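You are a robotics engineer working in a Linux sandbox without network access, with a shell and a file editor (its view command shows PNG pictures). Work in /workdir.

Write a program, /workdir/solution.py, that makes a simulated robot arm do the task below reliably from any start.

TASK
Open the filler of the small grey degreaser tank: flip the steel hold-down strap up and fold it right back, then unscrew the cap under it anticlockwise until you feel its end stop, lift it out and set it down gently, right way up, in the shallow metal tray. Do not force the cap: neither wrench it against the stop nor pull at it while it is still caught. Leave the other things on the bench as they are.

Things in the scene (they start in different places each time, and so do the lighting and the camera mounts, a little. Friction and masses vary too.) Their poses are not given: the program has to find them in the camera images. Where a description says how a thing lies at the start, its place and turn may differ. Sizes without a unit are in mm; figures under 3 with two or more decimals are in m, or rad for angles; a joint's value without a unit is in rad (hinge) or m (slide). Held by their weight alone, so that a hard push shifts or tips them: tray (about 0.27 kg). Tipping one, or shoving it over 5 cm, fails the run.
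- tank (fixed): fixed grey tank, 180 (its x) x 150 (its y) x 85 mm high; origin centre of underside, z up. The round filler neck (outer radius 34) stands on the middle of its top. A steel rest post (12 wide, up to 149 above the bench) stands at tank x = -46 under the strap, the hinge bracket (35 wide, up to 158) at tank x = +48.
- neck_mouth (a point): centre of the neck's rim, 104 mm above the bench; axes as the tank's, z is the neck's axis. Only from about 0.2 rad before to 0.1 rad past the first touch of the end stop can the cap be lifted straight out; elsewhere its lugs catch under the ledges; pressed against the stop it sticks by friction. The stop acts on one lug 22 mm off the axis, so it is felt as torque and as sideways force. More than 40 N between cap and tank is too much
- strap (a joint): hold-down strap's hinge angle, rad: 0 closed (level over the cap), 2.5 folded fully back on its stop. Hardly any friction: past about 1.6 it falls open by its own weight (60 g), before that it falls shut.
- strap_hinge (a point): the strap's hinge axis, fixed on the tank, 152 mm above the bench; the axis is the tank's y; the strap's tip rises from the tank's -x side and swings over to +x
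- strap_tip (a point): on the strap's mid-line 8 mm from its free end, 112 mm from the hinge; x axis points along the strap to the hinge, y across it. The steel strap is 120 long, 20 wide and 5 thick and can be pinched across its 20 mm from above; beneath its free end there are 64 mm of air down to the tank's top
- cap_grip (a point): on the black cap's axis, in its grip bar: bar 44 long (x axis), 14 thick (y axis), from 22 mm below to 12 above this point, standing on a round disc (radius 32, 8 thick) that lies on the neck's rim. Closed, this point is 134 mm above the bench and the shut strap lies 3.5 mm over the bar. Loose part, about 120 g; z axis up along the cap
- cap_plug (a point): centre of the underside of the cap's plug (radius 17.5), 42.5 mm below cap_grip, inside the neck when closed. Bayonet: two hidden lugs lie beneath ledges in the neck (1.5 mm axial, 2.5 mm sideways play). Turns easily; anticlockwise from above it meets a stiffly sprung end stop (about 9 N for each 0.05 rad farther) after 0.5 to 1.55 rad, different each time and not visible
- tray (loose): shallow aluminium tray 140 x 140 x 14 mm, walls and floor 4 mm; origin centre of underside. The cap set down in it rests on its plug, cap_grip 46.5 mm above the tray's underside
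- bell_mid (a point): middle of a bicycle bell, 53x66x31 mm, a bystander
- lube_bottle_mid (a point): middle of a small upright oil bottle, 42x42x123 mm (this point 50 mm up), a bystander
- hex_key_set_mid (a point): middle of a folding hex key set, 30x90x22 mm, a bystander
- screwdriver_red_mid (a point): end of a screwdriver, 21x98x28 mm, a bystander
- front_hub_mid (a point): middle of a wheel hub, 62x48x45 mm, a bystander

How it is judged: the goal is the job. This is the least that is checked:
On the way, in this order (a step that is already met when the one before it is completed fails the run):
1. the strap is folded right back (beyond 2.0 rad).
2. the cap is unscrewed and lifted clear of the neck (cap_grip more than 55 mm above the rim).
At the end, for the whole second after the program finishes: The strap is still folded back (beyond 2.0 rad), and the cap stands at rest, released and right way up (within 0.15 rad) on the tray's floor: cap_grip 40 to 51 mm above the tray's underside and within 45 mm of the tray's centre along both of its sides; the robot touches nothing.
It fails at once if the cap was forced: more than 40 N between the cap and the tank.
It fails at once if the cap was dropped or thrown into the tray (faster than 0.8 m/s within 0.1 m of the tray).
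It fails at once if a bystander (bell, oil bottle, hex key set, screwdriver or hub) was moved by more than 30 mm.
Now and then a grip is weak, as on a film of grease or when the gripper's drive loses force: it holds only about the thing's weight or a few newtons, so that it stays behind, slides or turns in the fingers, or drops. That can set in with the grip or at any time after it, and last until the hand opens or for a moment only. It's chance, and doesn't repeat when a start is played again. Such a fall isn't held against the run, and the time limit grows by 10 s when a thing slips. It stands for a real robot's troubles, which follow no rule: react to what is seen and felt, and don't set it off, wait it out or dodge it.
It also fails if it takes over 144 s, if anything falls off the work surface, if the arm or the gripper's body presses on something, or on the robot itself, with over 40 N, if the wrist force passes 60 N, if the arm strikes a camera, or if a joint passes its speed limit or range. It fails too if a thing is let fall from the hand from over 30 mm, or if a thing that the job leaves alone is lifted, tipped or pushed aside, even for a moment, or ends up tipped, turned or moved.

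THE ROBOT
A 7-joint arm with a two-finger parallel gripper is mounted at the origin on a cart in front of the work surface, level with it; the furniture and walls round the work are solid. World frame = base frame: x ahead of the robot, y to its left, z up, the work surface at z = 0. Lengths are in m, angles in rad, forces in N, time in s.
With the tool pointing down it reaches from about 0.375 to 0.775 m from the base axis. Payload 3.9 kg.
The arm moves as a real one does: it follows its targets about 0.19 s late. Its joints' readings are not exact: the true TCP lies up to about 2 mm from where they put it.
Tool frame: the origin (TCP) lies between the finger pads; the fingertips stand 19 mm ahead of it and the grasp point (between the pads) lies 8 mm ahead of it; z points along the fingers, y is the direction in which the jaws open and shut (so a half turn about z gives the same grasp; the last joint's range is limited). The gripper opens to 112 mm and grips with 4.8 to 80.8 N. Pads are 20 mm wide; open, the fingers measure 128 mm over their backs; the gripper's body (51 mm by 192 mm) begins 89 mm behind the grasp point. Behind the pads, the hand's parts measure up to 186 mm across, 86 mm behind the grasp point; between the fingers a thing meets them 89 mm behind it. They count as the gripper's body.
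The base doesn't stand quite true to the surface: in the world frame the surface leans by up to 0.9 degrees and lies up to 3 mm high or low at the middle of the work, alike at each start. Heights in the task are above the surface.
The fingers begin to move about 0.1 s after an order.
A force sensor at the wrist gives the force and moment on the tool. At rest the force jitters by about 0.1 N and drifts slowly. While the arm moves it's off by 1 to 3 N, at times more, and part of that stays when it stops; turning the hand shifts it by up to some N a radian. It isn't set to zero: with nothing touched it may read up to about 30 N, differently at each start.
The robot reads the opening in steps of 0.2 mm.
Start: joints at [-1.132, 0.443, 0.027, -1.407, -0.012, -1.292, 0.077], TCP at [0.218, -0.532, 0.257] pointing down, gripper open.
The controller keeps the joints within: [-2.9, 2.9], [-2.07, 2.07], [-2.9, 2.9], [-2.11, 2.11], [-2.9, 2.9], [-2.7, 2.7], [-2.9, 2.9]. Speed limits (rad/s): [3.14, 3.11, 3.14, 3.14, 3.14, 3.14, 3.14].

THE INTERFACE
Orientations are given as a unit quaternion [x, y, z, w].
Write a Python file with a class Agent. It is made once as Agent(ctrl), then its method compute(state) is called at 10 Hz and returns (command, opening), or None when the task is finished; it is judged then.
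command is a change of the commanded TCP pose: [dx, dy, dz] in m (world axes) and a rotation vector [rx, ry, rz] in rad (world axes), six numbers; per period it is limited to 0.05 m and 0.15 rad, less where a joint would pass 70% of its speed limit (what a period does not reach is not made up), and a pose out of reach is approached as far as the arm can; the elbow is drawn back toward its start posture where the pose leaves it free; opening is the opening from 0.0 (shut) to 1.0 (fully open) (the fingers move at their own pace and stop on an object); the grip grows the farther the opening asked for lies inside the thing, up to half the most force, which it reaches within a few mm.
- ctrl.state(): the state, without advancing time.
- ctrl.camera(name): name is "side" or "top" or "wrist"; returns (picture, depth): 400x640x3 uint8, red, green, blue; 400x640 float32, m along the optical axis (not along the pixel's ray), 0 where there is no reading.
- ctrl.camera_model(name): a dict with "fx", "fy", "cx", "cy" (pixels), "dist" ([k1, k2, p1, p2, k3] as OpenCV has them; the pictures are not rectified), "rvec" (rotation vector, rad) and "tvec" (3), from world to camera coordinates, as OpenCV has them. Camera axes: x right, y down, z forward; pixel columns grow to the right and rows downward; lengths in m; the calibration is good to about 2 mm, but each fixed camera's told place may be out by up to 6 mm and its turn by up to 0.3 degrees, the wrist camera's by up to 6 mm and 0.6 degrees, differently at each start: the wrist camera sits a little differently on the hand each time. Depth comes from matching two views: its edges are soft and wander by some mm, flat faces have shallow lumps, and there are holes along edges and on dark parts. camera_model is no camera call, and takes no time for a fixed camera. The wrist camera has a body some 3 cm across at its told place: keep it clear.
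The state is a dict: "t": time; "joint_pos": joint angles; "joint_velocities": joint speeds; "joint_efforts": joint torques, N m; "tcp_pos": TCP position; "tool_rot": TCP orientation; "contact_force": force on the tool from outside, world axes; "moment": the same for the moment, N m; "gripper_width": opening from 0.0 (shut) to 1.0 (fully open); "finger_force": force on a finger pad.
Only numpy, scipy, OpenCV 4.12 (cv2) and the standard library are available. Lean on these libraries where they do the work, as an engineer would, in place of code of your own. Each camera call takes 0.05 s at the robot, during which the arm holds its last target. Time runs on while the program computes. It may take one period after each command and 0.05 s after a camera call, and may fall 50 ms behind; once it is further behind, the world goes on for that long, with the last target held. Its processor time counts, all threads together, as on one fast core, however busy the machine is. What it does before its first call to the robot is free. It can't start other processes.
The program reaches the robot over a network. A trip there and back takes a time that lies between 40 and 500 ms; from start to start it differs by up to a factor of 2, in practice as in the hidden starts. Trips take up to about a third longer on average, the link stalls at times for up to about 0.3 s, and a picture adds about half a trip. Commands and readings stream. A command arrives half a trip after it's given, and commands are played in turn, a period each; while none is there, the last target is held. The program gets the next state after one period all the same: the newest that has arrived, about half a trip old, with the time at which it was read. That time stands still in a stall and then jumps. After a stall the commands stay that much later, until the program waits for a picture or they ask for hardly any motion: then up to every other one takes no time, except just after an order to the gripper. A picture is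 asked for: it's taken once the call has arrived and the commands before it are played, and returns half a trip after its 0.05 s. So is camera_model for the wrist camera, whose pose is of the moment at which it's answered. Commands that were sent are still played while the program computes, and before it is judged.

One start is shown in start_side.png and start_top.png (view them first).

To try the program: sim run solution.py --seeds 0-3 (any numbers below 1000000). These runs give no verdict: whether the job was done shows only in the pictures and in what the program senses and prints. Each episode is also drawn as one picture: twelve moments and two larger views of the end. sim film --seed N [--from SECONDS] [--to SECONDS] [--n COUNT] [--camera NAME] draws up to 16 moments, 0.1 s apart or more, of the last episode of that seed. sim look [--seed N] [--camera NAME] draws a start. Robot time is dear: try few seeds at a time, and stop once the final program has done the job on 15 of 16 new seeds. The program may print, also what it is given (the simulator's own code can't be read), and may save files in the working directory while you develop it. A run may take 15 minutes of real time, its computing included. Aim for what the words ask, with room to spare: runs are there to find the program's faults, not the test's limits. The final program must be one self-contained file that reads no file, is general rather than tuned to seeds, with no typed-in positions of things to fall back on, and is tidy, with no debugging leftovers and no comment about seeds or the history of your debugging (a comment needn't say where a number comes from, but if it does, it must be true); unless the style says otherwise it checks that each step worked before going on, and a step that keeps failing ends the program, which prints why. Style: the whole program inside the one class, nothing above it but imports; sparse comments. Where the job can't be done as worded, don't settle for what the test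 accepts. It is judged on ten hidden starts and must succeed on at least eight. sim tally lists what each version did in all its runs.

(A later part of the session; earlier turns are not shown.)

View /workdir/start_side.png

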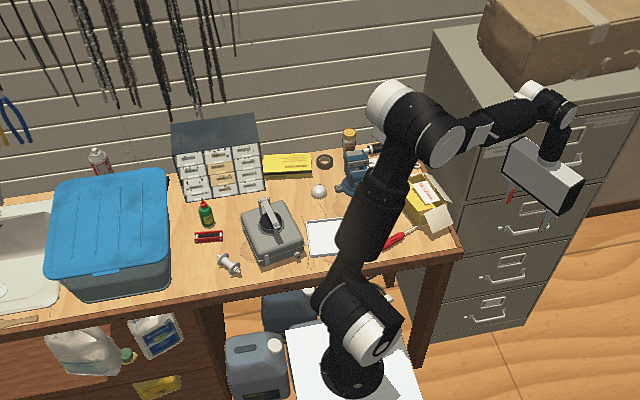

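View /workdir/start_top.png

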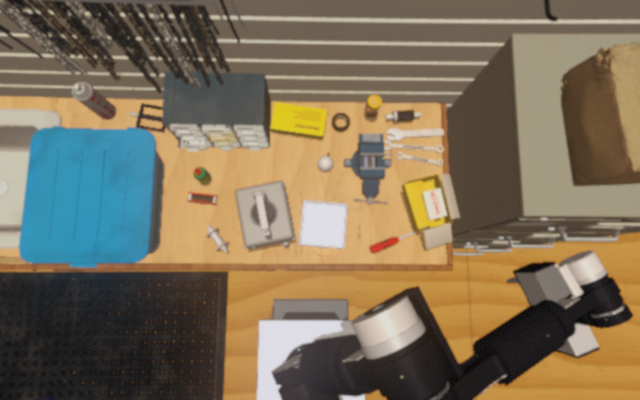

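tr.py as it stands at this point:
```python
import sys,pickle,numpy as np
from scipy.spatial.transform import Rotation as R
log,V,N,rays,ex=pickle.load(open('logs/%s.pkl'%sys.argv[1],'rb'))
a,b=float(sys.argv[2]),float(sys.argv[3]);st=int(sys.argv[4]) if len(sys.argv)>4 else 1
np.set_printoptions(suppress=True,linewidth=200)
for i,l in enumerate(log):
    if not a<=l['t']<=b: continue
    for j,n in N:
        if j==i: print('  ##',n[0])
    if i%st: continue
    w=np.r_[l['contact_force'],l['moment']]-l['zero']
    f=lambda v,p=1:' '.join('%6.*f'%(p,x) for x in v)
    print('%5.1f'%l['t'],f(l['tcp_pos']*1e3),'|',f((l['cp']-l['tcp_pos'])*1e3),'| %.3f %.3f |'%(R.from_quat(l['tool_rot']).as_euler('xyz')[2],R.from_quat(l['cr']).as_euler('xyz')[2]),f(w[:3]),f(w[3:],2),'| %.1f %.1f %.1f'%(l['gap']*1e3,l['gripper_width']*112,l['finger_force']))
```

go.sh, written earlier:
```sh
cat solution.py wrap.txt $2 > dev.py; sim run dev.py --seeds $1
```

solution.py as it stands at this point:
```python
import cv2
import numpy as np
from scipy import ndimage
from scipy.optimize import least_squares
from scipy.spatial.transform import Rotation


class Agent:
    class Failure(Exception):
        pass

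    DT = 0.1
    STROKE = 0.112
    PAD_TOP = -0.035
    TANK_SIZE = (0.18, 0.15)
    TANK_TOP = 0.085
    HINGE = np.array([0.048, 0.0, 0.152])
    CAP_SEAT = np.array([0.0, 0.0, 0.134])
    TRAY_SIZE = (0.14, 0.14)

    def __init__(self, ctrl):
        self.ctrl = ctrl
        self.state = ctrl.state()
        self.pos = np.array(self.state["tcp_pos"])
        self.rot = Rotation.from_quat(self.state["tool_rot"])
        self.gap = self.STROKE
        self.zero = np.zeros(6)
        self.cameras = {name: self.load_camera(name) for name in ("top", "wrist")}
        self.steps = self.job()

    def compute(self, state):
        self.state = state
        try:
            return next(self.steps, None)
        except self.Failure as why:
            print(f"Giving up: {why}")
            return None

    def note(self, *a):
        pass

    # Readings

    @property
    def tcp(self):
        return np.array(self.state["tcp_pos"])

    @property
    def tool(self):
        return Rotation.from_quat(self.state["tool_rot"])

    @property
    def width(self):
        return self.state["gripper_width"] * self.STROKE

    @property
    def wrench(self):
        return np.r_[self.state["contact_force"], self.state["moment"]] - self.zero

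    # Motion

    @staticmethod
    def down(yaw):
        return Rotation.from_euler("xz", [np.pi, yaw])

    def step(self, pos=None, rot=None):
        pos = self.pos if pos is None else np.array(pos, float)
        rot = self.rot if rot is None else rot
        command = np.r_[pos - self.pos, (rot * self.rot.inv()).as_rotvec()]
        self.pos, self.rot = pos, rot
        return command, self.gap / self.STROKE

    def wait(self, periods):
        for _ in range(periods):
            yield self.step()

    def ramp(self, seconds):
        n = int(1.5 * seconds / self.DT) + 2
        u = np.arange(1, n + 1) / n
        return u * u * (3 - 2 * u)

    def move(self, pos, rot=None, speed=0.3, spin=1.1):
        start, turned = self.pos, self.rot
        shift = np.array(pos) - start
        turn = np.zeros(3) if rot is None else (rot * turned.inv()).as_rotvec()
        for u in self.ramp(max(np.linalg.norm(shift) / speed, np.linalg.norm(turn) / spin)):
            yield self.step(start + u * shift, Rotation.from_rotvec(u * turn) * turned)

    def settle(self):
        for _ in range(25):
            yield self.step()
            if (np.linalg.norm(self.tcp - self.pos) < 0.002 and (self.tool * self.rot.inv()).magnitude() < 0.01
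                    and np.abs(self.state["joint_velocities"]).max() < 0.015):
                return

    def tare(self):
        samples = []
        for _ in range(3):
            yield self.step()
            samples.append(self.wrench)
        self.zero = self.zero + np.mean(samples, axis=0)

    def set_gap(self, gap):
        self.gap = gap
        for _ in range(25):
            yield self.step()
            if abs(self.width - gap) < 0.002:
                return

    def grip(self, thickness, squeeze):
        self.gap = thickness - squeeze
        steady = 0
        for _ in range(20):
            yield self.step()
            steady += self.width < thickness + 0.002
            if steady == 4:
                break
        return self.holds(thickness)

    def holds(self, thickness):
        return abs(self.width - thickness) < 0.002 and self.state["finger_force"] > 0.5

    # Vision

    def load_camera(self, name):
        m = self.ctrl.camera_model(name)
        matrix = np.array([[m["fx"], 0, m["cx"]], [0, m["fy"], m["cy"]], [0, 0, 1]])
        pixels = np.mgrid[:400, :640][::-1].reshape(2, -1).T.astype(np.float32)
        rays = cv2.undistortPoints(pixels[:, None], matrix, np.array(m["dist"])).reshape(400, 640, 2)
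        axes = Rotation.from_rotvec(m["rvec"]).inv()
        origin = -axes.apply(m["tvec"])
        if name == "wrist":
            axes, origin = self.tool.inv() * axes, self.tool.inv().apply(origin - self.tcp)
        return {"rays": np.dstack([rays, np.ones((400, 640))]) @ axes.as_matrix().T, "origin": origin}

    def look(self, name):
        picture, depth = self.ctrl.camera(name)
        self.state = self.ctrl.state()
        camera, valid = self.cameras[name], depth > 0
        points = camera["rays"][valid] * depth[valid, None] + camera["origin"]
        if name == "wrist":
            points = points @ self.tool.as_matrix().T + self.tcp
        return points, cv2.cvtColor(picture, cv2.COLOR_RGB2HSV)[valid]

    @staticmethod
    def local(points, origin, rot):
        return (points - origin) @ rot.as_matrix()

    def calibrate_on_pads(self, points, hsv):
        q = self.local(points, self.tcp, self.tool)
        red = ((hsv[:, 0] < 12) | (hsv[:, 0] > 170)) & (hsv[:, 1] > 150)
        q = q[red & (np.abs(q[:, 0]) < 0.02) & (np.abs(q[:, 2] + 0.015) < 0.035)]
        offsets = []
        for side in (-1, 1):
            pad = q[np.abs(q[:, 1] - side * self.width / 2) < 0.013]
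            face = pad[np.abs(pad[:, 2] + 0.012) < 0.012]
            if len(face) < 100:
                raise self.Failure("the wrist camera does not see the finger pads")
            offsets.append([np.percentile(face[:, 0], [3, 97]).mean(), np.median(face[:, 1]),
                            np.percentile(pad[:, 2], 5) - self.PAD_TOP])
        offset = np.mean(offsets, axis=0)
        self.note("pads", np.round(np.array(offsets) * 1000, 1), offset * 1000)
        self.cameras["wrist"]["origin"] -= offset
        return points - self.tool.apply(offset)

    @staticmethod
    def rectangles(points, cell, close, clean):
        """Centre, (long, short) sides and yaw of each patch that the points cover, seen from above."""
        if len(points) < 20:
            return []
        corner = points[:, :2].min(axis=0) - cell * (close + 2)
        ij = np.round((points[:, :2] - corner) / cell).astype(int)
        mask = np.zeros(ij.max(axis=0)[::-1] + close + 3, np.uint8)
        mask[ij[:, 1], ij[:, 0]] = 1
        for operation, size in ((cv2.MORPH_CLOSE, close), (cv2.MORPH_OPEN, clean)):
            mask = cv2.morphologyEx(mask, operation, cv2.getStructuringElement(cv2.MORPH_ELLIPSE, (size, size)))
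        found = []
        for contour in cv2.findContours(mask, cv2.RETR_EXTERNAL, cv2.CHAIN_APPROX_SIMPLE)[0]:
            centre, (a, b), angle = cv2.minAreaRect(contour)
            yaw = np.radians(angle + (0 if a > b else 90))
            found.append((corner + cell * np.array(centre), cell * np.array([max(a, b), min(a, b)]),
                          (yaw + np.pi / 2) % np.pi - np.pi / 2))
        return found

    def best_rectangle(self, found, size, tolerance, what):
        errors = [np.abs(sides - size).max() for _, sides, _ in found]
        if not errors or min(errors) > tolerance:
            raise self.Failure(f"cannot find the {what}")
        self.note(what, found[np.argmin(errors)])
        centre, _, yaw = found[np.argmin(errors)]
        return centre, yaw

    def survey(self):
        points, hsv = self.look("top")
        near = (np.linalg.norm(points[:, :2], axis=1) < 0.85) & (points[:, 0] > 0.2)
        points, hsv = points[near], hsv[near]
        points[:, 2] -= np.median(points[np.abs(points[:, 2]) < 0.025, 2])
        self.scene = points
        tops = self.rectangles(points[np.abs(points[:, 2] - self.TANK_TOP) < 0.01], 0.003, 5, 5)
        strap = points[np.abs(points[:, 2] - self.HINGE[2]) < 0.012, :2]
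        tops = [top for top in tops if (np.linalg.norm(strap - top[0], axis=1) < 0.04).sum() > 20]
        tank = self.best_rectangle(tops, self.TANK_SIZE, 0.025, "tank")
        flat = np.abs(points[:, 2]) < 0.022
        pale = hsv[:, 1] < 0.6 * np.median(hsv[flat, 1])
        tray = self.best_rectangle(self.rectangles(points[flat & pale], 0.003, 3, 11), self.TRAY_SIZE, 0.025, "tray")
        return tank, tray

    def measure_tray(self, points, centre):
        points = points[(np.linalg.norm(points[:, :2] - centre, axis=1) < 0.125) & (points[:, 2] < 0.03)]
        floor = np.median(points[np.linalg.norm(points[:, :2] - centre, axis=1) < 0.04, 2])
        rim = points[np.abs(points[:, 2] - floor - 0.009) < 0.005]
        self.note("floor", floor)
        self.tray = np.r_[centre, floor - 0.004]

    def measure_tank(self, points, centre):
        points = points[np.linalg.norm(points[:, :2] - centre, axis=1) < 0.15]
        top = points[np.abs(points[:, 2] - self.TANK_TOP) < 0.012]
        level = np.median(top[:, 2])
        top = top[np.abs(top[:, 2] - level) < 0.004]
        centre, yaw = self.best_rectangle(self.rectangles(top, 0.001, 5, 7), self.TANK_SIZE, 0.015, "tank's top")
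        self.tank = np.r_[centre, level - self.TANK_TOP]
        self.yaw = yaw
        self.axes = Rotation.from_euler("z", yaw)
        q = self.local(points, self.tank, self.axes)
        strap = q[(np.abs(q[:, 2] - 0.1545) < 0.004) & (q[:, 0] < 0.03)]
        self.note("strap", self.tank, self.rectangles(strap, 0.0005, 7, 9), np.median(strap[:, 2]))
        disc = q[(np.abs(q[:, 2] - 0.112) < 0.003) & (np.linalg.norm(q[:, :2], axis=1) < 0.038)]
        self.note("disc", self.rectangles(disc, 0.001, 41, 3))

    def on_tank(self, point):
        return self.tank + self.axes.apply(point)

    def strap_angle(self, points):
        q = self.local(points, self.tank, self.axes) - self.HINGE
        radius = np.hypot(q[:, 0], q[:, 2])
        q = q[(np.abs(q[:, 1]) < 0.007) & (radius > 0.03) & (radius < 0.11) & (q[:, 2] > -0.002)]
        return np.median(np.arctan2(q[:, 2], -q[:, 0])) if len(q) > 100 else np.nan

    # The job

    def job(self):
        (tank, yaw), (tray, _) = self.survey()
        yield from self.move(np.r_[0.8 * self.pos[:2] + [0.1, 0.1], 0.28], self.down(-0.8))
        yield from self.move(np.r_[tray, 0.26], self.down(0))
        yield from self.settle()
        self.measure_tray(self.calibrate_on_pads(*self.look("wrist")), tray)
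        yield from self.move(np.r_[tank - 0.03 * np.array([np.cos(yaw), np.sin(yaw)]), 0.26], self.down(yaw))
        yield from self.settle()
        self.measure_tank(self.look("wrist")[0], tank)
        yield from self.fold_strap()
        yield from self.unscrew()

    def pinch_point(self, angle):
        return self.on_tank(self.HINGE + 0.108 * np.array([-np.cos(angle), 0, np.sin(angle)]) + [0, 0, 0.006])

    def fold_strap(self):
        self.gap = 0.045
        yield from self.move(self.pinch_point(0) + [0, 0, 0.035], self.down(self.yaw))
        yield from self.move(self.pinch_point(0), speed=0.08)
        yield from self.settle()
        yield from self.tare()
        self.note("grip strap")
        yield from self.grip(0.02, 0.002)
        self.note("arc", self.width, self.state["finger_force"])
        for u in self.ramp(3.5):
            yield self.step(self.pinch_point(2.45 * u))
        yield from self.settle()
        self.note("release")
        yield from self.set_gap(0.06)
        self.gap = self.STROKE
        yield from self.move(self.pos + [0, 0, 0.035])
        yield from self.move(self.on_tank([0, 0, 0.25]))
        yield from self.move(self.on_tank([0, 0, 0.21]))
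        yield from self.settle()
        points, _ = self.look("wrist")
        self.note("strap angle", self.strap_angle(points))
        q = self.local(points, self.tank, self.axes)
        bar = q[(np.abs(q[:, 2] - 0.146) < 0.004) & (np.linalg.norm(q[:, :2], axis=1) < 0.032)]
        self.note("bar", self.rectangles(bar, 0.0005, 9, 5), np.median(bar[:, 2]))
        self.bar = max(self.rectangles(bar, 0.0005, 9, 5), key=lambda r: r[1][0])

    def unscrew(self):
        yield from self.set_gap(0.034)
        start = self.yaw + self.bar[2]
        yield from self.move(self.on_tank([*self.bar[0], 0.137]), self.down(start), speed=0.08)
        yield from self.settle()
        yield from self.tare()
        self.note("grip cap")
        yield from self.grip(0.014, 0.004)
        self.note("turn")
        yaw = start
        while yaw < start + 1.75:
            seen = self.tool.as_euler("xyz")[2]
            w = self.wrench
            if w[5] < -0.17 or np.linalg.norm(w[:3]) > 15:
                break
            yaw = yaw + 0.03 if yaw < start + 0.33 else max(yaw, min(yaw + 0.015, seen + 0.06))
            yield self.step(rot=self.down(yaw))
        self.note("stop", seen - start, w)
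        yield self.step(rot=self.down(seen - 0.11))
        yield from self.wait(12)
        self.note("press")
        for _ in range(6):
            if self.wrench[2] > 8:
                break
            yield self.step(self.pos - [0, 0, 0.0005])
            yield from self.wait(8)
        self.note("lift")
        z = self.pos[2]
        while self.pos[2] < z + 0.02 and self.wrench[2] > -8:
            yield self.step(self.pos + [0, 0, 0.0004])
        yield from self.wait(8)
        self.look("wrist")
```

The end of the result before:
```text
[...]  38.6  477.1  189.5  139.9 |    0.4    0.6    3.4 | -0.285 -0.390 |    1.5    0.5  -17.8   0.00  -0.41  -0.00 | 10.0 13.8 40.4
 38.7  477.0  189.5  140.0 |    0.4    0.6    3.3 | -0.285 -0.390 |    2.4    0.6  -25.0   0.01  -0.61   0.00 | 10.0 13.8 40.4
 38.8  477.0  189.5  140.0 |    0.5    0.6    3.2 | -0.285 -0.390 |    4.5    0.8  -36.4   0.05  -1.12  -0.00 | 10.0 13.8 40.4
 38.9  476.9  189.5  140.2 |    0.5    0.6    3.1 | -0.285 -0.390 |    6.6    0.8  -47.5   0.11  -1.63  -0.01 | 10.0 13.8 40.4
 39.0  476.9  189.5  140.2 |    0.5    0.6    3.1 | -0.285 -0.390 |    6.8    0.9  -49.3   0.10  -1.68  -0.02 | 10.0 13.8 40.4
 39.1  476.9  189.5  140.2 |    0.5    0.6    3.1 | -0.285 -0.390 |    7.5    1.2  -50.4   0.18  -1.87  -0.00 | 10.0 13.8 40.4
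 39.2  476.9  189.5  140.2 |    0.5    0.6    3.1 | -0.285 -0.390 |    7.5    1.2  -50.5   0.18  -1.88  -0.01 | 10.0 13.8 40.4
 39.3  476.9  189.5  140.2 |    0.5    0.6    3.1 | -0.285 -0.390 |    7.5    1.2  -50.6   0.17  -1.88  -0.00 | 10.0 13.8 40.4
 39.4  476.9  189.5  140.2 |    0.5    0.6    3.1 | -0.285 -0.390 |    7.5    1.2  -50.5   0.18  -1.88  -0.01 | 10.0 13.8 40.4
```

```bash
cd /workdir; python3 - <<'E'
s=open('solution.py').read()
s=s.replace('''        command = np.r_[pos - self.pos, (rot * self.rot.inv()).as_rotvec()]
        self.pos, self.rot = pos, rot
''','''        command = np.r_[pos - self.pos, (rot * self.rot.inv()).as_rotvec()]
        command /= max(1, np.linalg.norm(command[:3]) / 0.045, np.linalg.norm(command[3:]) / 0.14)
        self.pos, self.rot = self.pos + command[:3], Rotation.from_rotvec(command[3:]) * self.rot
''')
s=s.replace('''        yield from self.grip(0.02, 0.002)
''','''        yield from self.set_gap(0.021)
        for g in (20.4,20.2,20,19.8,19.6,19.4,19.2,19,18.8,19.6):
            self.gap=g/1000
            yield from self.wait(5)
''')
i=s.index('        yield from self.grip(0.014, 0.004)')
s=s[:i]+'''        yield from self.set_gap(0.015)
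        yield from self.wait(3)
        self.note("turn")
        yaw = start
        while yaw < start + 1.75:
            seen = self.tool.as_euler("xyz")[2]
            w = self.wrench
            if w[5] < -0.2 or np.linalg.norm(w[:3]) > 15:
                break
            yaw = yaw + 0.03 if yaw < start + 0.33 else max(yaw, min(yaw + 0.015, seen + 0.07))
            yield self.step(rot=self.down(yaw))
        self.note("stop", seen - start, w)
        yield from self.move(self.pos,self.down(seen - 0.15))
        yield from self.wait(12)
        for g in (14.2,14,13.8,13.6):
            self.gap=g/1000
            yield from self.wait(5)
        yield from self.wait(5)
        self.note("lift")
        z = self.pos[2]
        while self.pos[2] < z + 0.02 and self.wrench[2] > -8:
            yield self.step(self.pos + [0, 0, 0.0004])
        self.gap=0.01
        yield from self.move(self.pos+[0,0,.03])
        yield from self.settle()
        self.look("wrist")
'''
open('solution.py','w').write(s)
E
sh go.sh 1 | tee out.txt; T=$(awk '/tag/{print $2}' out.txt); python3 tr.py $T 14 30 3;  python3 tr.py $T 36 70 2
```

```text
seed 1: ran (64.67 s, 0.1 s of it while the program computed)
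  peaks (forces smoothed over 0.04 s; joint_speed as a share of its limit): {'wrist_N': 15.21, 'joint_speed': 0.24}
  printed:
    1.0 tank (array([0.4881, 0.1323]), array([0.176 , 0.1467]), np.float64(0.33109607107501526))
    1.0 tray (array([ 0.4164, -0.0856]), array([0.1427, 0.1427]), np.float64(-0.07677201000815081))
    7.0 pads [[ -1.9 -61.3  -0.2]
     [ -2.1  51.3   0.5]] [-2.0051 -4.9937  0.1905]
    7.0 floor 0.0056
    11.6 tank's top (array([0.4956, 0.1245]), array([0.1735, 0.1447]), np.float64(0.35643691437447367))
    11.6 strap [0.4956 0.1245 0.0007] [(array([-0.0214,  0.0003]), array([0.1025, 0.0197]), np.float64(-0.012902482849215247))] 0.1547
    11.6 disc [(array([-0.0013,  0.0002]), array([0.0642, 0.0635]), np.float64(1.4288992423318945))]
    15.4 grip strap
    21.3 arc 0.0197 37.074
    29.2 release
    33.4 strap angle 2.4392
    33.4 bar [(array([-0.0003,  0.0003]), array([0.043 , 0.0135]), np.float64(0.0))] 0.1461
    37.3 grip cap
    38.5 turn
    52.0 stop 1.3168 [ 6.2498 -6.2887  5.774  -1.6353 -1.6956 -0.2066]
    56.1 lift
    tag 05049
seed 1 drawn, picture: /workdir/pics/film_5_1.png
1 run
 14.1  438.7  103.0  159.0 |    0.6    0.5   -0.3 | 0.356 0.356 |    1.9   -8.5   -4.6  -0.04   0.06  -0.14 | 45.0 44.9 0.0
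 14.3  438.1  102.8  158.6 |    1.2    0.7    0.1 | 0.356 0.356 |    1.6   -8.5   -4.3  -0.06   0.05  -0.15 | 45.0 44.9 0.0
 14.7  439.0  103.1  159.1 |    0.3    0.5   -0.4 | 0.356 0.356 |    1.9   -8.5   -4.5  -0.05   0.07  -0.14 | 45.0 44.9 0.0
 15.0  439.4  103.2  159.3 |   -0.1    0.3   -0.6 | 0.356 0.356 |    1.8   -8.4   -4.3  -0.04   0.07  -0.15 | 45.0 44.9 0.0
 15.3  439.5  103.3  159.4 |   -0.2    0.3   -0.6 | 0.356 0.356 |    1.7   -8.6   -4.4  -0.05   0.07  -0.13 | 45.0 44.9 0.0
  ## grip strap
 15.6  439.6  103.3  159.4 |   -0.3    0.3   -0.6 | 0.356 0.356 |    0.0   -0.0   -0.1  -0.01  -0.01   0.01 | 21.0 44.9 0.0
 15.9  439.6  103.3  159.4 |   -0.3    0.3   -0.7 | 0.356 0.356 |   -0.1   -0.0   -0.1  -0.01  -0.00   0.01 | 21.0 44.9 0.0
 16.2  439.6  103.3  159.4 |   -0.3    0.2   -0.6 | 0.356 0.356 |   -0.1   -0.1   -0.1  -0.01  -0.00  -0.02 | 21.0 25.4 0.0
 16.5  439.5  103.6  159.4 |   -0.2   -0.1   -0.6 | 0.357 0.356 |   -1.1    1.0    0.5   0.27   0.21  -0.01 | 20.4 20.9 0.7
 16.8  439.6  103.6  159.4 |   -0.2   -0.0   -0.6 | 0.357 0.356 |   -1.9    1.7    0.7   0.42   0.36  -0.01 | 20.2 20.9 1.2
 17.1  439.5  103.7  159.4 |   -0.1   -0.2   -0.6 | 0.357 0.356 |   -1.5    3.5    0.2   0.82   0.26  -0.02 | 20.2 20.4 2.0
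 17.4  439.5  103.7  159.4 |   -0.1   -0.1   -0.6 | 0.357 0.356 |   -1.5    4.9    0.0   1.09   0.26  -0.02 | 20.0 20.4 2.6
 17.7  439.4  103.8  159.4 |   -0.1   -0.2   -0.6 | 0.357 0.356 |   -1.6    5.2    0.1   1.14   0.29  -0.03 | 20.0 20.2 2.7
 18.0  439.4  103.8  159.4 |   -0.1   -0.3   -0.6 | 0.357 0.356 |   -1.8    5.4    0.2   1.18   0.31  -0.03 | 19.8 20.2 2.8
 18.3  439.4  103.8  159.4 |   -0.1   -0.3   -0.6 | 0.357 0.356 |   -1.7    5.4    0.4   1.19   0.31  -0.03 | 19.6 20.0 2.8
 18.6  439.4  103.9  159.4 |   -0.1   -0.3   -0.6 | 0.356 0.356 |   -1.9    5.5    0.3   1.21   0.33  -0.04 | 19.6 20.0 5.9
 18.9  439.4  103.9  159.4 |   -0.1   -0.3   -0.6 | 0.357 0.356 |   -2.0    5.4    0.3   1.19   0.34  -0.05 | 19.4 20.0 6.0
 19.1  439.4  103.9  159.4 |   -0.1   -0.3   -0.6 | 0.356 0.356 |   -1.9    5.3    0.3   1.19   0.35  -0.06 | 19.4 20.0 11.9
 19.5  439.4  103.9  159.4 |   -0.1   -0.3   -0.6 | 0.356 0.356 |   -1.9    5.4    0.5   1.19   0.37  -0.07 | 19.2 19.7 18.2
 19.8  439.4  103.9  159.4 |   -0.1   -0.3   -0.6 | 0.356 0.356 |   -2.0    5.3    0.4   1.19   0.37  -0.07 | 19.0 19.7 18.2
 20.1  439.4  103.9  159.4 |   -0.1   -0.3   -0.6 | 0.356 0.356 |   -2.0    5.2    0.6   1.18   0.39  -0.07 | 19.0 19.7 24.5
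 20.4  439.4  103.9  159.4 |   -0.1   -0.3   -0.6 | 0.356 0.356 |   -2.0    5.2    0.7   1.19   0.38  -0.07 | 18.8 19.7 24.5
 20.6  439.4  103.9  159.4 |   -0.1   -0.3   -0.6 | 0.356 0.356 |   -2.1    5.2    0.6   1.19   0.39  -0.08 | 18.8 19.7 30.8
 21.0  439.4  103.8  159.4 |   -0.1   -0.3   -0.6 | 0.356 0.356 |   -2.2    5.1    0.7   1.18   0.41  -0.06 | 19.6 19.7 37.1
  ## arc
 21.3  439.4  103.8  159.4 |   -0.1   -0.3   -0.4 | 0.356 0.356 |   -2.1    5.1    0.7   1.17   0.41  -0.09 | 19.6 19.7 37.1
 21.6  439.4  103.9  159.4 |    0.0   -0.3    3.5 | 0.357 0.356 |   -2.2    5.2    0.8   1.19   0.42  -0.07 | 19.6 20.0 11.9
 21.9  439.4  103.9  159.4 |    0.6   -0.1   11.5 | 0.357 0.356 |   -2.1    5.1    0.5   1.20   0.36  -0.08 | 19.6 20.0 11.9
 22.2  439.4  103.9  160.0 |    2.4    0.6   22.4 | 0.357 0.356 |   -0.6    5.5   -0.9   1.18   0.15  -0.09 | 19.6 20.0 12.0
 22.5  439.4  103.9  162.5 |    6.3    2.0   34.0 | 0.357 0.356 |    1.3    4.8   -1.5   1.07  -0.16  -0.10 | 19.6 20.0 12.0
 22.8  440.0  104.3  172.5 |   12.6    4.2   39.7 | 0.356 0.356 |    1.4    3.1   -1.2   0.69  -0.20  -0.11 | 19.6 20.0 12.1
 23.1  442.6  105.2  187.8 |   20.3    7.1   40.2 | 0.354 0.356 |    0.2    7.4   -2.4   1.39   0.14  -0.09 | 19.6 20.0 12.1
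 23.4  446.8  106.8  201.3 |   29.9   10.7   41.3 | 0.353 0.356 |   -1.1    8.1   -2.3   1.78   0.24  -0.10 | 19.6 20.0 12.3
 23.7  454.9  110.1  218.2 |   38.8   13.7   36.3 | 0.356 0.356 |    0.8    3.7   -3.7   0.81   0.01  -0.25 | 19.6 20.0 13.4
 24.0  468.2  115.2  236.6 |   44.6   15.7   26.0 | 0.357 0.356 |    5.2    7.3   -9.0   1.27  -0.80  -0.30 | 19.6 20.0 14.1
 24.3  482.6  120.6  250.0 |   50.3   17.8   16.4 | 0.357 0.356 |    4.9    6.2  -12.2   1.22  -0.79  -0.26 | 19.6 20.0 14.0
 24.6  500.1  127.3  260.8 |   52.6   18.5    5.1 | 0.357 0.356 |    1.8    5.3  -13.5   1.04  -0.31  -0.21 | 19.6 20.0 13.5
 24.9  516.9  133.6  267.0 |   53.9   18.9   -5.2 | 0.357 0.356 |   -0.7    4.7  -11.2   0.89   0.24  -0.18 | 19.6 20.0 13.1
 25.2  537.5  141.3  270.1 |   49.0   17.0  -15.1 | 0.358 0.356 |   -2.6    4.6   -7.9   0.81   0.72  -0.11 | 19.6 20.0 12.7
 25.5  556.6  148.5  268.8 |   42.4   14.5  -21.8 | 0.358 0.356 |   -3.9    4.1   -5.7   0.77   0.92  -0.06 | 19.6 20.0 12.5
 25.8  573.1  154.7  264.4 |   35.2   11.8  -25.5 | 0.358 0.356 |   -4.5    4.6   -4.1   0.76   1.01  -0.01 | 19.6 20.0 12.4
 26.1  588.8  160.5  257.1 |   25.7    8.3  -24.7 | 0.359 0.356 |   -3.5    4.1   -2.1   0.78   1.01   0.02 | 19.6 20.0 12.3
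 26.4  599.8  164.6  249.8 |   18.1    5.4  -21.3 | 0.359 0.356 |   -3.4    4.5   -0.5   0.87   0.82   0.02 | 19.6 20.0 12.3
 26.7  607.5  167.5  243.1 |   11.0    2.8  -15.5 | 0.359 0.356 |   -2.0    4.7    1.7   0.99   0.56  -0.00 | 19.6 20.0 12.4
 27.0  613.2  169.6  237.2 |    5.3    0.7   -9.6 | 0.359 0.356 |   -2.0    5.0    1.8   1.02   0.51  -0.00 | 19.6 20.0 12.4
 27.3  615.8  170.5  234.2 |    2.7   -0.3   -6.6 | 0.359 0.356 |   -1.5    4.8    1.6   1.03   0.47  -0.03 | 19.6 20.0 12.4
 27.6  616.1  170.7  233.9 |    2.4   -0.4   -6.3 | 0.359 0.356 |   -2.3    4.6    1.1   0.95   0.67  -0.00 | 19.6 20.0 12.4
 27.9  616.2  170.7  233.8 |    2.3   -0.4   -6.2 | 0.359 0.356 |   -3.7    4.2   -0.1   0.86   0.96  -0.03 | 19.6 20.0 12.4
 28.2  616.3  170.7  233.7 |    2.2   -0.4   -6.1 | 0.358 0.356 |   -4.7    3.8   -1.2   0.76   1.21  -0.00 | 19.6 20.0 12.4
 28.5  616.3  170.7  233.6 |    2.2   -0.5   -6.0 | 0.358 0.356 |   -5.7    3.3   -2.0   0.69   1.42  -0.00 | 19.6 20.0 12.4
 28.8  616.4  170.8  233.5 |    2.1   -0.5   -5.9 | 0.358 0.356 |   -6.5    3.0   -3.0   0.60   1.63  -0.01 | 19.6 20.0 12.4
 29.1  616.5  170.8  233.5 |    2.0   -0.5   -5.9 | 0.358 0.356 |   -7.2    2.9   -3.7   0.54   1.81   0.01 | 19.6 20.0 12.4
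  ## release
 29.4  616.5  170.8  233.5 |    2.0   -0.5   -5.8 | 0.358 0.356 |   -8.0    2.6   -4.5   0.50   1.95   0.01 | 60.0 20.0 12.4
 29.7  616.6  170.8  233.4 |    1.9   -0.6   -5.8 | 0.358 0.356 |   -8.6    2.4   -5.1   0.44   2.11   0.02 | 60.0 20.0 12.4
 30.0  619.2  168.7  233.7 |   -0.7    1.5   -6.1 | 0.356 0.356 |    0.3    0.2    0.4   0.01  -0.01   0.00 | 60.0 38.5 0.0
 36.1  495.7  124.3  177.3 |   -0.5    0.3  -39.6 | 0.356 0.356 |   -0.4    0.1   -0.1   0.01   0.01  -0.00 | 34.0 34.0 0.0
 36.3  495.4  124.3  163.7 |   -0.3    0.3  -26.0 | 0.356 0.356 |   -0.1    0.0    0.1  -0.00  -0.00   0.00 | 34.0 34.0 0.0
 36.5  495.3  124.3  150.7 |   -0.1    0.3  -13.0 | 0.356 0.356 |    0.2   -0.4   -0.2  -0.00  -0.00   0.00 | 34.0 34.0 0.0
 36.7  495.2  124.3  142.3 |   -0.0    0.3   -4.6 | 0.356 0.356 |   -0.1   -0.6    0.4  -0.01   0.01  -0.01 | 34.0 34.0 0.0
 36.9  495.2  124.3  138.9 |   -0.0    0.3   -1.2 | 0.356 0.356 |   -0.2   -0.3    0.2  -0.00  -0.01  -0.01 | 34.0 34.0 0.0
 37.1  495.3  124.4  138.6 |   -0.1    0.3   -0.8 | 0.356 0.356 |   -0.1   -0.4    0.5   0.01  -0.01  -0.01 | 34.0 34.0 0.0
  ## grip cap
 37.3  495.2  124.4  138.5 |   -0.1    0.3   -0.7 | 0.356 0.356 |    0.0    0.0   -0.0  -0.01   0.00   0.01 | 15.0 34.0 0.0
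 37.5  495.1  124.3  138.4 |    0.0    0.3   -0.6 | 0.356 0.356 |    0.1    0.0   -0.1  -0.01   0.01   0.01 | 15.0 34.0 0.0
 37.7  495.1  124.3  138.3 |    0.1    0.4   -0.6 | 0.356 0.356 |    0.2    0.0   -0.3  -0.01   0.00   0.02 | 15.0 34.0 0.0
 37.9  495.0  124.3  138.3 |    0.2    0.4   -0.5 | 0.356 0.356 |    0.2    0.1   -0.2  -0.01  -0.01   0.00 | 15.0 34.0 0.0
 38.0  495.0  124.3  138.2 |    0.2    0.4   -0.5 | 0.356 0.356 |    0.2    0.2   -0.2  -0.01   0.00   0.01 | 15.0 19.5 0.0
 38.3  494.9  124.4  138.2 |    0.3    0.3   -0.4 | 0.356 0.356 |    0.3    0.6   -0.1   0.08   0.03   0.01 | 15.0 15.0 0.2
  ## turn
 38.5  494.9  124.3  138.2 |    0.3    0.4   -0.4 | 0.356 0.386 |    0.5    0.4    0.0   0.08  -0.00   0.00 | 15.0 15.0 0.2
 38.6  494.8  124.2  138.1 |    0.3    0.5   -0.4 | 0.356 0.446 |    0.6    0.5   -0.0   0.07  -0.01   0.01 | 15.0 15.0 0.2
 38.9  494.8  124.2  138.1 |    0.4    0.5   -0.3 | 0.356 0.506 |    0.6    0.4    0.0   0.08  -0.03  -0.00 | 15.0 15.0 0.2
 39.1  494.7  124.2  138.1 |    0.4    0.5   -0.3 | 0.357 0.566 |    0.4    0.6    0.0   0.06  -0.01   0.01 | 15.0 15.0 0.1
 39.3  494.7  124.9  138.0 |    0.5   -0.2   -0.2 | 0.392 0.626 |   -0.2   -0.4    0.4  -0.13  -0.03  -0.01 | 15.0 15.0 0.2
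 39.5  495.6  126.1  137.5 |   -0.5   -1.4    0.3 | 0.447 0.686 |   -0.7    1.2    1.7  -0.02   0.11  -0.00 | 15.0 15.0 1.1
 39.7  495.2  124.9  136.4 |   -0.0   -0.2    1.3 | 0.506 0.686 |    0.3    0.7   -0.4   0.00  -0.02   0.01 | 15.0 15.0 0.5
 39.9  495.0  124.3  137.5 |    0.2    0.4    0.3 | 0.560 0.686 |   -0.9    0.3   -0.8  -0.03  -0.01   0.00 | 15.0 15.0 0.3
 40.1  495.2  124.3  138.2 |   -0.0    0.4   -0.5 | 0.623 0.693 |   -0.2   -0.2   -0.9  -0.04   0.01   0.01 | 15.0 15.0 0.3
 40.3  495.3  124.4  138.4 |   -0.1    0.3   -0.6 | 0.674 0.723 |   -0.2    0.6   -0.9  -0.04   0.01   0.02 | 15.0 15.0 0.3
 40.5  495.3  124.4  138.4 |   -0.1    0.3   -0.7 | 0.686 0.753 |   -0.3    0.5   -0.7  -0.04   0.01   0.01 | 15.0 15.0 0.3
 40.6  495.4  123.7  138.5 |   -0.2    1.0   -0.7 | 0.688 0.758 |   -0.2    0.9   -0.5   0.06   0.00   0.00 | 15.0 15.0 0.1
 40.9  495.2  122.8  138.7 |   -0.0    1.8   -0.9 | 0.697 0.767 |    0.0    0.6   -0.0  -0.03  -0.02   0.01 | 15.0 15.0 0.0
 41.1  495.0  123.2  138.6 |    0.1    1.4   -0.9 | 0.724 0.793 |    0.0    0.3    0.0  -0.11  -0.01   0.01 | 15.0 15.0 0.1
 41.3  495.0  123.2  138.6 |    0.1    1.4   -0.9 | 0.748 0.818 |    0.0    0.6    0.2  -0.05  -0.01   0.01 | 15.0 15.0 0.3
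 41.5  494.8  123.8  138.6 |    0.3    0.9   -0.9 | 0.757 0.827 |   -0.5    0.0    0.8  -0.11  -0.04   0.01 | 15.0 15.0 0.2
 41.7  495.1  124.9  138.9 |    0.1   -0.3   -1.1 | 0.769 0.839 |   -0.4    0.4   -1.0  -0.08   0.02   0.01 | 15.0 15.0 0.2
 41.9  495.2  125.0  138.9 |   -0.1   -0.3   -1.2 | 0.793 0.863 |   -0.2   -0.1   -0.7  -0.04  -0.02   0.00 | 15.0 15.0 0.3
 42.0  495.2  125.0  138.9 |   -0.1   -0.3   -1.2 | 0.814 0.884 |   -0.0    0.8   -0.7  -0.04  -0.02   0.03 | 15.0 15.0 0.3
 42.3  495.2  125.0  138.9 |   -0.1   -0.3   -1.2 | 0.829 0.899 |   -0.1    0.3   -0.4  -0.05  -0.03   0.02 | 15.0 15.0 0.3
 42.5  495.6  125.1  138.7 |   -0.4   -0.4   -0.9 | 0.842 0.912 |   -0.6    0.6    1.2  -0.03   0.09   0.02 | 15.0 15.0 0.8
 42.6  495.6  125.1  138.6 |   -0.5   -0.4   -0.9 | 0.860 0.930 |   -0.4    0.3    1.8  -0.07  -0.03  -0.01 | 15.0 15.0 1.0
 42.9  495.6  125.1  138.6 |   -0.5   -0.4   -0.9 | 0.884 0.954 |   -0.6    0.0    1.4  -0.08  -0.03   0.01 | 15.0 15.0 1.0
 43.1  495.6  125.1  138.6 |   -0.5   -0.4   -0.9 | 0.900 0.970 |   -0.4    0.1    1.5  -0.08  -0.03  -0.00 | 15.0 15.0 1.0
 43.3  495.6  125.1  138.6 |   -0.5   -0.4   -0.9 | 0.915 0.985 |   -0.3    0.4    1.6  -0.06  -0.03   0.00 | 15.0 15.0 1.0
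 43.5  495.6  125.1  138.6 |   -0.5   -0.4   -0.9 | 0.933 1.003 |   -0.1    0.6    1.4  -0.09  -0.03   0.01 | 15.0 15.0 1.0
 43.7  495.6  125.1  138.6 |   -0.5   -0.4   -0.9 | 0.955 1.025 |   -0.0   -0.0    1.4  -0.07  -0.02   0.00 | 15.0 15.0 0.9
 43.9  495.6  125.1  138.6 |   -0.5   -0.4   -0.9 | 0.970 1.040 |    0.2    0.2    1.4  -0.07  -0.03   0.02 | 15.0 15.0 0.9
 44.0  495.4  125.0  138.6 |   -0.3   -0.4   -0.9 | 0.983 1.053 |   -0.2    0.7    1.4  -0.00  -0.09   0.01 | 15.0 15.0 0.8
 44.3  495.3  124.5  138.2 |   -0.1    0.2   -0.4 | 1.004 1.074 |   -0.7    0.5    1.6  -0.06  -0.03  -0.00 | 15.0 15.0 1.0
 44.5  495.3  124.5  138.2 |   -0.1    0.2   -0.4 | 1.024 1.094 |   -0.3    0.7    1.9  -0.07  -0.03   0.02 | 15.0 15.0 1.0
 44.7  495.4  124.1  138.2 |   -0.2    0.6   -0.4 | 1.041 1.111 |   -0.3    0.8    0.0   0.02   0.02   0.01 | 15.0 15.0 0.6
 44.9  495.4  124.1  138.2 |   -0.2    0.6   -0.4 | 1.056 1.126 |   -0.3   -0.1    0.8  -0.08  -0.01   0.02 | 15.0 15.0 0.8
 45.1  495.4  124.1  138.2 |   -0.2    0.6   -0.4 | 1.074 1.144 |   -0.5    0.4    0.9  -0.07  -0.01   0.04 | 15.0 15.0 0.8
 45.3  495.4  124.1  138.2 |   -0.2    0.6   -0.4 | 1.093 1.163 |   -0.4    0.6    1.2  -0.07  -0.01   0.03 | 15.0 15.0 0.8
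 45.5  495.4  124.1  138.2 |   -0.2    0.6   -0.4 | 1.111 1.181 |   -0.1    0.5    0.9  -0.08  -0.02   0.02 | 15.0 15.0 0.8
 45.7  495.4  124.1  138.2 |   -0.2    0.6   -0.4 | 1.127 1.197 |   -0.6    0.2    0.7  -0.07  -0.01   0.03 | 15.0 15.0 0.8
 45.9  495.4  124.1  138.2 |   -0.2    0.6   -0.4 | 1.144 1.214 |   -0.6    0.1    0.9  -0.08  -0.01   0.03 | 15.0 15.0 0.8
 46.1  495.4  124.1  138.2 |   -0.2    0.6   -0.4 | 1.163 1.233 |   -0.9    0.7    0.5  -0.08  -0.02   0.05 | 15.0 15.0 0.8
 46.2  495.4  124.1  138.2 |   -0.2    0.6   -0.4 | 1.178 1.248 |   -0.8    0.3    0.7  -0.07  -0.01   0.04 | 15.0 15.0 0.7
 46.5  495.4  124.1  138.2 |   -0.2    0.6   -0.4 | 1.197 1.267 |   -0.6    0.7    1.1  -0.06  -0.02   0.04 | 15.0 15.0 0.7
 46.7  495.4  124.1  138.2 |   -0.2    0.6   -0.4 | 1.215 1.285 |   -0.7    0.5    0.5  -0.08  -0.02   0.05 | 15.0 15.0 0.7
 46.9  495.4  124.1  138.2 |   -0.2    0.6   -0.4 | 1.233 1.303 |   -0.3    0.7    0.7  -0.08  -0.03   0.03 | 15.0 15.0 0.7
 47.1  495.3  124.1  138.2 |   -0.2    0.6   -0.4 | 1.249 1.319 |   -0.2    0.9    0.4  -0.05  -0.11   0.05 | 15.0 15.0 0.5
 47.3  495.2  124.0  138.2 |   -0.0    0.7   -0.4 | 1.265 1.335 |   -0.6    0.6    0.4  -0.07  -0.03   0.04 | 15.0 15.0 0.7
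 47.5  495.2  124.0  138.2 |   -0.0    0.7   -0.4 | 1.286 1.356 |   -0.6    0.3    0.5  -0.06  -0.02   0.05 | 15.0 15.0 0.7
 47.7  495.2  124.0  138.2 |   -0.0    0.7   -0.4 | 1.303 1.373 |   -0.5    0.2    0.6  -0.06  -0.02   0.05 | 15.0 15.0 0.6
 47.9  495.2  124.0  138.2 |   -0.0    0.7   -0.4 | 1.319 1.389 |   -0.4    0.7    0.8  -0.08  -0.03   0.06 | 15.0 15.0 0.6
 48.1  495.2  124.0  138.2 |   -0.0    0.7   -0.4 | 1.337 1.407 |   -0.1    0.4    0.8  -0.07  -0.03   0.06 | 15.0 15.0 0.6
 48.3  495.1  124.2  138.2 |    0.0    0.5   -0.4 | 1.354 1.424 |   -0.3    0.4    0.8  -0.07  -0.03   0.05 | 15.0 15.0 0.6
 48.5  495.1  124.2  138.1 |    0.0    0.5   -0.4 | 1.372 1.442 |   -0.5    0.5    0.7  -0.06  -0.04   0.04 | 15.0 15.0 0.6
 48.7  495.1  124.2  138.1 |    0.0    0.5   -0.4 | 1.390 1.460 |   -0.7    0.5    0.3  -0.07  -0.03   0.07 | 15.0 15.0 0.6
 48.9  495.1  124.2  138.2 |    0.0    0.5   -0.4 | 1.406 1.476 |   -0.5    0.6    1.0  -0.07  -0.04   0.05 | 15.0 15.0 0.6
 49.1  495.1  124.2  138.1 |    0.0    0.5   -0.4 | 1.425 1.495 |   -0.6    0.3    1.1  -0.08  -0.04   0.06 | 15.0 15.0 0.6
 49.3  495.2  124.2  138.6 |   -0.1    0.5   -0.8 | 1.442 1.512 |   -0.6    0.6   -0.7  -0.06  -0.04   0.08 | 15.0 15.0 0.3
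 49.4  495.2  124.2  138.6 |   -0.1    0.5   -0.8 | 1.456 1.526 |   -0.5    0.1   -1.2  -0.08  -0.03   0.07 | 15.0 15.0 0.3
 49.7  495.2  124.2  138.6 |   -0.1    0.5   -0.8 | 1.476 1.546 |   -0.8    0.2   -0.8  -0.07  -0.04   0.08 | 15.0 15.0 0.3
 49.9  495.2  124.2  138.6 |   -0.1    0.5   -0.8 | 1.494 1.564 |   -0.3   -0.2   -0.6  -0.13  -0.08   0.08 | 15.0 15.0 0.5
 50.1  495.2  124.2  138.6 |   -0.1    0.5   -0.8 | 1.511 1.581 |    0.1   -0.6   -0.7  -0.32  -0.24   0.04 | 15.0 15.0 1.3
 50.3  495.3  124.1  138.6 |   -0.1    0.5   -0.9 | 1.527 1.597 |    0.7   -1.3   -0.0  -0.51  -0.38   0.03 | 15.0 15.0 2.3
 50.5  495.3  124.1  138.6 |   -0.2    0.6   -0.9 | 1.545 1.615 |    1.5   -2.5    1.0  -0.73  -0.58  -0.01 | 15.0 15.0 3.4
 50.7  495.4  124.1  138.6 |   -0.2    0.6   -0.9 | 1.564 1.634 |    2.5   -3.5    1.5  -0.94  -0.75  -0.06 | 15.0 15.0 4.6
 50.9  495.4  124.1  138.6 |   -0.2    0.6   -0.9 | 1.579 1.649 |    3.5   -4.1    2.4  -1.13  -0.91  -0.08 | 15.0 15.2 5.6
 51.0  495.4  124.0  138.7 |   -0.3    0.6   -0.9 | 1.595 1.665 |    3.7   -4.7    3.3  -1.31  -1.06  -0.12 | 15.0 15.2 6.6
 51.2  495.5  124.0  138.7 |   -0.3    0.7   -0.9 | 1.613 1.683 |    4.6   -5.8    3.1  -1.54  -1.29  -0.15 | 15.0 15.2 7.9
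 51.5  495.5  123.9  138.7 |   -0.3    0.8   -1.0 | 1.632 1.702 |    5.0   -5.6    4.1  -1.52  -1.39  -0.17 | 15.0 15.2 8.6
 51.7  495.6  123.6  138.7 |   -0.4    1.1   -1.0 | 1.648 1.718 |    5.7   -5.9    4.6  -1.51  -1.56  -0.18 | 15.0 15.2 9.1
 51.9  495.6  123.4  138.8 |   -0.5    1.3   -1.0 | 1.665 1.735 |    6.2   -6.2    6.1  -1.62  -1.59  -0.19 | 15.0 15.2 9.7
  ## stop
 52.0  495.7  123.3  138.8 |   -0.5    1.4   -1.0 | 1.680 1.629 |    6.6   -6.7    5.8  -1.70  -1.81  -0.22 | 15.0 15.2 10.5
 52.3  495.7  123.3  138.8 |   -0.6    1.4   -1.1 | 1.700 1.523 |    8.1   -7.9    6.7  -1.94  -2.09  -0.27 | 15.0 15.2 12.1
 52.5  495.8  123.3  138.8 |   -0.6    1.4   -1.1 | 1.717 1.523 |    9.1   -8.2    6.9  -2.10  -2.32  -0.29 | 15.0 15.2 13.1
 52.7  495.7  122.8  138.9 |   -0.5    1.8   -1.2 | 1.718 1.523 |    8.8   -2.7    2.8  -0.76  -2.28  -0.19 | 15.0 15.2 10.5
 52.9  494.3  123.5  140.0 |    0.9    1.2   -2.3 | 1.622 1.523 |    3.2   -0.2   -3.4  -0.49  -1.13  -0.04 | 15.0 15.2 6.2
 53.1  494.0  124.0  140.1 |    1.1    0.7   -2.4 | 1.546 1.523 |    0.3   -1.3   -0.2  -0.50  -0.34   0.05 | 15.0 15.0 2.2
 53.3  494.5  124.1  139.0 |    0.6    0.6   -1.3 | 1.527 1.523 |   -0.1   -1.8    0.5  -0.61  -0.17   0.06 | 15.0 15.0 2.3
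 53.5  494.9  124.0  138.6 |    0.3    0.7   -0.8 | 1.524 1.523 |   -1.1   -2.3    2.4  -0.69  -0.04   0.08 | 15.0 15.0 2.7
 53.7  495.1  124.1  138.5 |    0.1    0.6   -0.8 | 1.523 1.523 |   -1.2   -2.6    3.0  -0.73  -0.02   0.05 | 14.2 15.0 2.9
 53.9  495.1  124.1  138.5 |    0.0    0.5   -0.8 | 1.523 1.523 |   -1.2   -2.9    3.4  -0.79  -0.03   0.05 | 14.2 15.0 3.0
 54.1  495.2  124.2  138.5 |    0.0    0.5   -0.8 | 1.523 1.523 |   -1.3   -3.2    4.1  -0.85  -0.01   0.05 | 14.0 15.0 3.1
 54.3  495.4  124.2  138.6 |   -0.2    0.5   -0.9 | 1.523 1.523 |    0.0   -3.1    3.5  -0.85  -0.32   0.00 | 14.0 14.5 13.7
 54.5  495.4  124.2  138.6 |   -0.2    0.5   -0.8 | 1.523 1.523 |    0.3   -3.2    3.5  -0.86  -0.39  -0.00 | 14.0 14.5 15.3
 54.7  495.4  124.2  138.6 |   -0.2    0.5   -0.9 | 1.523 1.523 |    0.3   -3.2    3.4  -0.86  -0.38   0.01 | 13.8 14.5 15.3
 54.9  495.4  124.2  138.6 |   -0.3    0.5   -0.9 | 1.523 1.523 |    0.9   -3.2    3.6  -0.87  -0.50  -0.01 | 13.8 14.5 19.6
 55.1  495.4  124.2  138.6 |   -0.2    0.4   -0.9 | 1.523 1.523 |    0.9   -4.3    4.4  -1.11  -0.53  -0.02 | 13.6 14.5 19.5
 55.3  495.4  124.3  138.6 |   -0.2    0.4   -0.9 | 1.523 1.523 |    1.2   -4.0    4.4  -1.06  -0.57  -0.04 | 13.6 14.3 24.0
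 55.5  495.4  124.3  138.6 |   -0.2    0.4   -0.9 | 1.523 1.523 |    1.2   -4.1    4.4  -1.09  -0.58  -0.04 | 13.6 14.3 24.2
 55.7  495.4  124.2  138.6 |   -0.2    0.4   -0.9 | 1.523 1.523 |    1.2   -4.1    4.3  -1.08  -0.58  -0.02 | 13.6 14.3 24.2
 55.9  495.4  124.3  138.6 |   -0.3    0.4   -0.9 | 1.523 1.523 |    1.4   -4.0    4.4  -1.05  -0.64  -0.04 | 13.6 14.3 28.9
  ## lift
 56.1  495.4  124.3  138.6 |   -0.2    0.4   -0.5 | 1.523 1.523 |    1.4   -4.0    4.3  -1.06  -0.62  -0.04 | 13.6 14.3 28.9
 56.3  495.4  124.3  138.6 |   -0.2    0.4    0.3 | 1.523 1.523 |    1.5   -4.0    4.3  -1.05  -0.62  -0.05 | 13.6 14.3 28.9
 56.5  495.4  124.2  138.6 |   -0.2    0.4    1.1 | 1.523 1.523 |    1.4   -4.0    4.4  -1.06  -0.62  -0.05 | 13.6 14.3 28.9
 56.7  495.4  124.2  138.6 |   -0.2    0.4    1.9 | 1.523 1.523 |    1.7   -3.7    3.7  -0.97  -0.71  -0.03 | 13.6 14.3 28.7
 56.9  495.3  124.3  138.6 |   -0.2    0.4    2.7 | 1.523 1.523 |    2.1   -4.0    3.5  -1.07  -0.76  -0.03 | 13.6 14.3 28.8
 57.1  495.3  124.3  138.6 |   -0.2    0.4    3.5 | 1.523 1.523 |    2.1   -4.0    3.4  -1.07  -0.76  -0.04 | 13.6 14.3 28.8
 57.3  495.4  124.4  138.8 |   -0.2    0.3    4.2 | 1.523 1.523 |    1.0   -3.5    0.4  -1.08  -0.49  -0.01 | 13.6 14.3 28.2
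 57.5  495.0  124.4  139.2 |    0.2    0.3    4.5 | 1.523 1.523 |    1.4   -2.6   -1.9  -0.92  -0.67  -0.00 | 13.6 14.3 27.9
 57.7  494.6  124.3  139.6 |    0.5    0.4    4.9 | 1.523 1.523 |    2.2   -2.8   -2.1  -1.01  -0.67  -0.01 | 13.6 14.3 27.9
 57.8  494.5  124.2  140.4 |    0.7    0.4    4.9 | 1.523 1.523 |    1.7   -3.2   -2.5  -1.11  -0.59  -0.00 | 13.6 14.3 27.9
 58.0  494.8  124.4  142.9 |    0.3    0.3    3.2 | 1.523 1.523 |    0.8   -3.3   -2.4  -1.10  -0.50   0.02 | 13.6 14.3 27.8
 58.3  495.1  124.5  144.4 |    0.1    0.2    2.6 | 1.523 1.523 |    1.2   -2.8   -2.7  -1.06  -0.52  -0.01 | 13.6 14.3 27.8
 58.5  495.1  124.6  145.2 |    0.0    0.1    2.5 | 1.523 1.523 |    1.0   -3.2   -2.7  -1.04  -0.53   0.01 | 13.6 14.3 27.8
 58.7  495.1  124.6  146.0 |    0.0    0.1    2.5 | 1.523 1.523 |    1.4   -3.3   -2.4  -1.02  -0.53   0.00 | 13.6 14.3 27.8
 58.9  495.1  124.6  146.8 |    0.0    0.1    2.5 | 1.523 1.523 |    1.7   -3.2   -2.8  -1.01  -0.53  -0.02 | 13.6 14.3 27.7
 59.1  495.1  124.6  147.6 |    0.1    0.1    2.6 | 1.523 1.523 |    1.1   -3.2   -3.1  -1.01  -0.52   0.01 | 13.6 14.3 27.7
 59.3  495.1  124.6  148.4 |    0.1    0.0    2.5 | 1.522 1.523 |    1.1   -2.6   -2.6  -0.94  -0.49   0.02 | 13.6 14.3 27.5
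 59.5  494.9  124.7  149.3 |    0.3   -0.0    2.5 | 1.523 1.523 |   -0.2    0.4   -1.8  -0.10  -0.07   0.09 | 13.6 14.0 13.8
 59.7  494.9  124.8  150.0 |    0.2   -0.1    2.5 | 1.523 1.523 |   -0.5    0.9   -1.9  -0.06  -0.04   0.10 | 13.6 14.0 13.9
 59.9  495.0  124.6  150.8 |    0.1    0.1    2.5 | 1.523 1.523 |   -0.4    0.4   -1.9  -0.09  -0.05   0.09 | 13.6 14.0 13.9
 60.1  495.1  124.5  151.7 |    0.0    0.2    2.5 | 1.523 1.523 |   -1.1    0.6   -2.0  -0.08  -0.05   0.09 | 13.6 14.0 13.9
 60.3  495.2  124.4  152.4 |   -0.0    0.3    2.6 | 1.523 1.523 |   -1.0    0.5   -1.7  -0.09  -0.03   0.10 | 13.6 14.0 13.9
 60.5  495.2  124.4  153.2 |   -0.0    0.3    2.5 | 1.523 1.523 |   -1.1   -0.1   -1.9  -0.07  -0.03   0.10 | 13.6 14.0 13.9
 60.7  495.2  124.4  154.0 |   -0.0    0.3    2.5 | 1.523 1.523 |   -0.8    0.6   -2.0  -0.08  -0.04   0.09 | 13.6 14.0 13.9
 60.9  495.1  124.9  154.8 |    0.0   -0.2    2.5 | 1.524 1.523 |   -0.9    0.5   -1.9  -0.07  -0.04   0.09 | 13.6 14.0 13.9
 61.1  495.1  124.9  155.6 |    0.0   -0.2    9.9 | 1.524 1.523 |   -1.0    0.7   -1.8  -0.09  -0.04   0.10 | 10.0 14.0 13.9
 61.3  495.1  124.9  156.3 |    0.1   -0.2   31.4 | 1.524 1.523 |   -0.9    0.4   -1.8  -0.07  -0.05   0.10 | 10.0 14.0 13.9
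 61.5  495.1  124.9  157.2 |    0.1   -0.3   30.6 | 1.524 1.523 |   -1.0    0.2   -1.8  -0.08  -0.04   0.10 | 10.0 14.0 13.9
 61.7  495.1  124.7  158.1 |    0.1   -0.0   29.6 | 1.524 1.523 |   -0.6    0.3   -1.8  -0.08  -0.06   0.08 | 10.0 14.0 13.9
 61.9  494.9  124.1  169.5 |    0.2    0.6   18.2 | 1.523 1.523 |   -1.1    1.1   -1.6  -0.08  -0.05   0.11 | 10.0 13.8 40.4
 62.1  495.9  124.0  186.5 |   -0.8    0.6    1.2 | 1.522 1.523 |   -0.9    0.1   -0.7  -0.09  -0.06   0.09 | 10.0 13.8 40.4
 62.3  495.2  124.4  188.1 |   -0.0    0.2   -0.4 | 1.523 1.523 |   -0.5    0.6   -1.7  -0.07  -0.04   0.08 | 10.0 13.8 40.4
```

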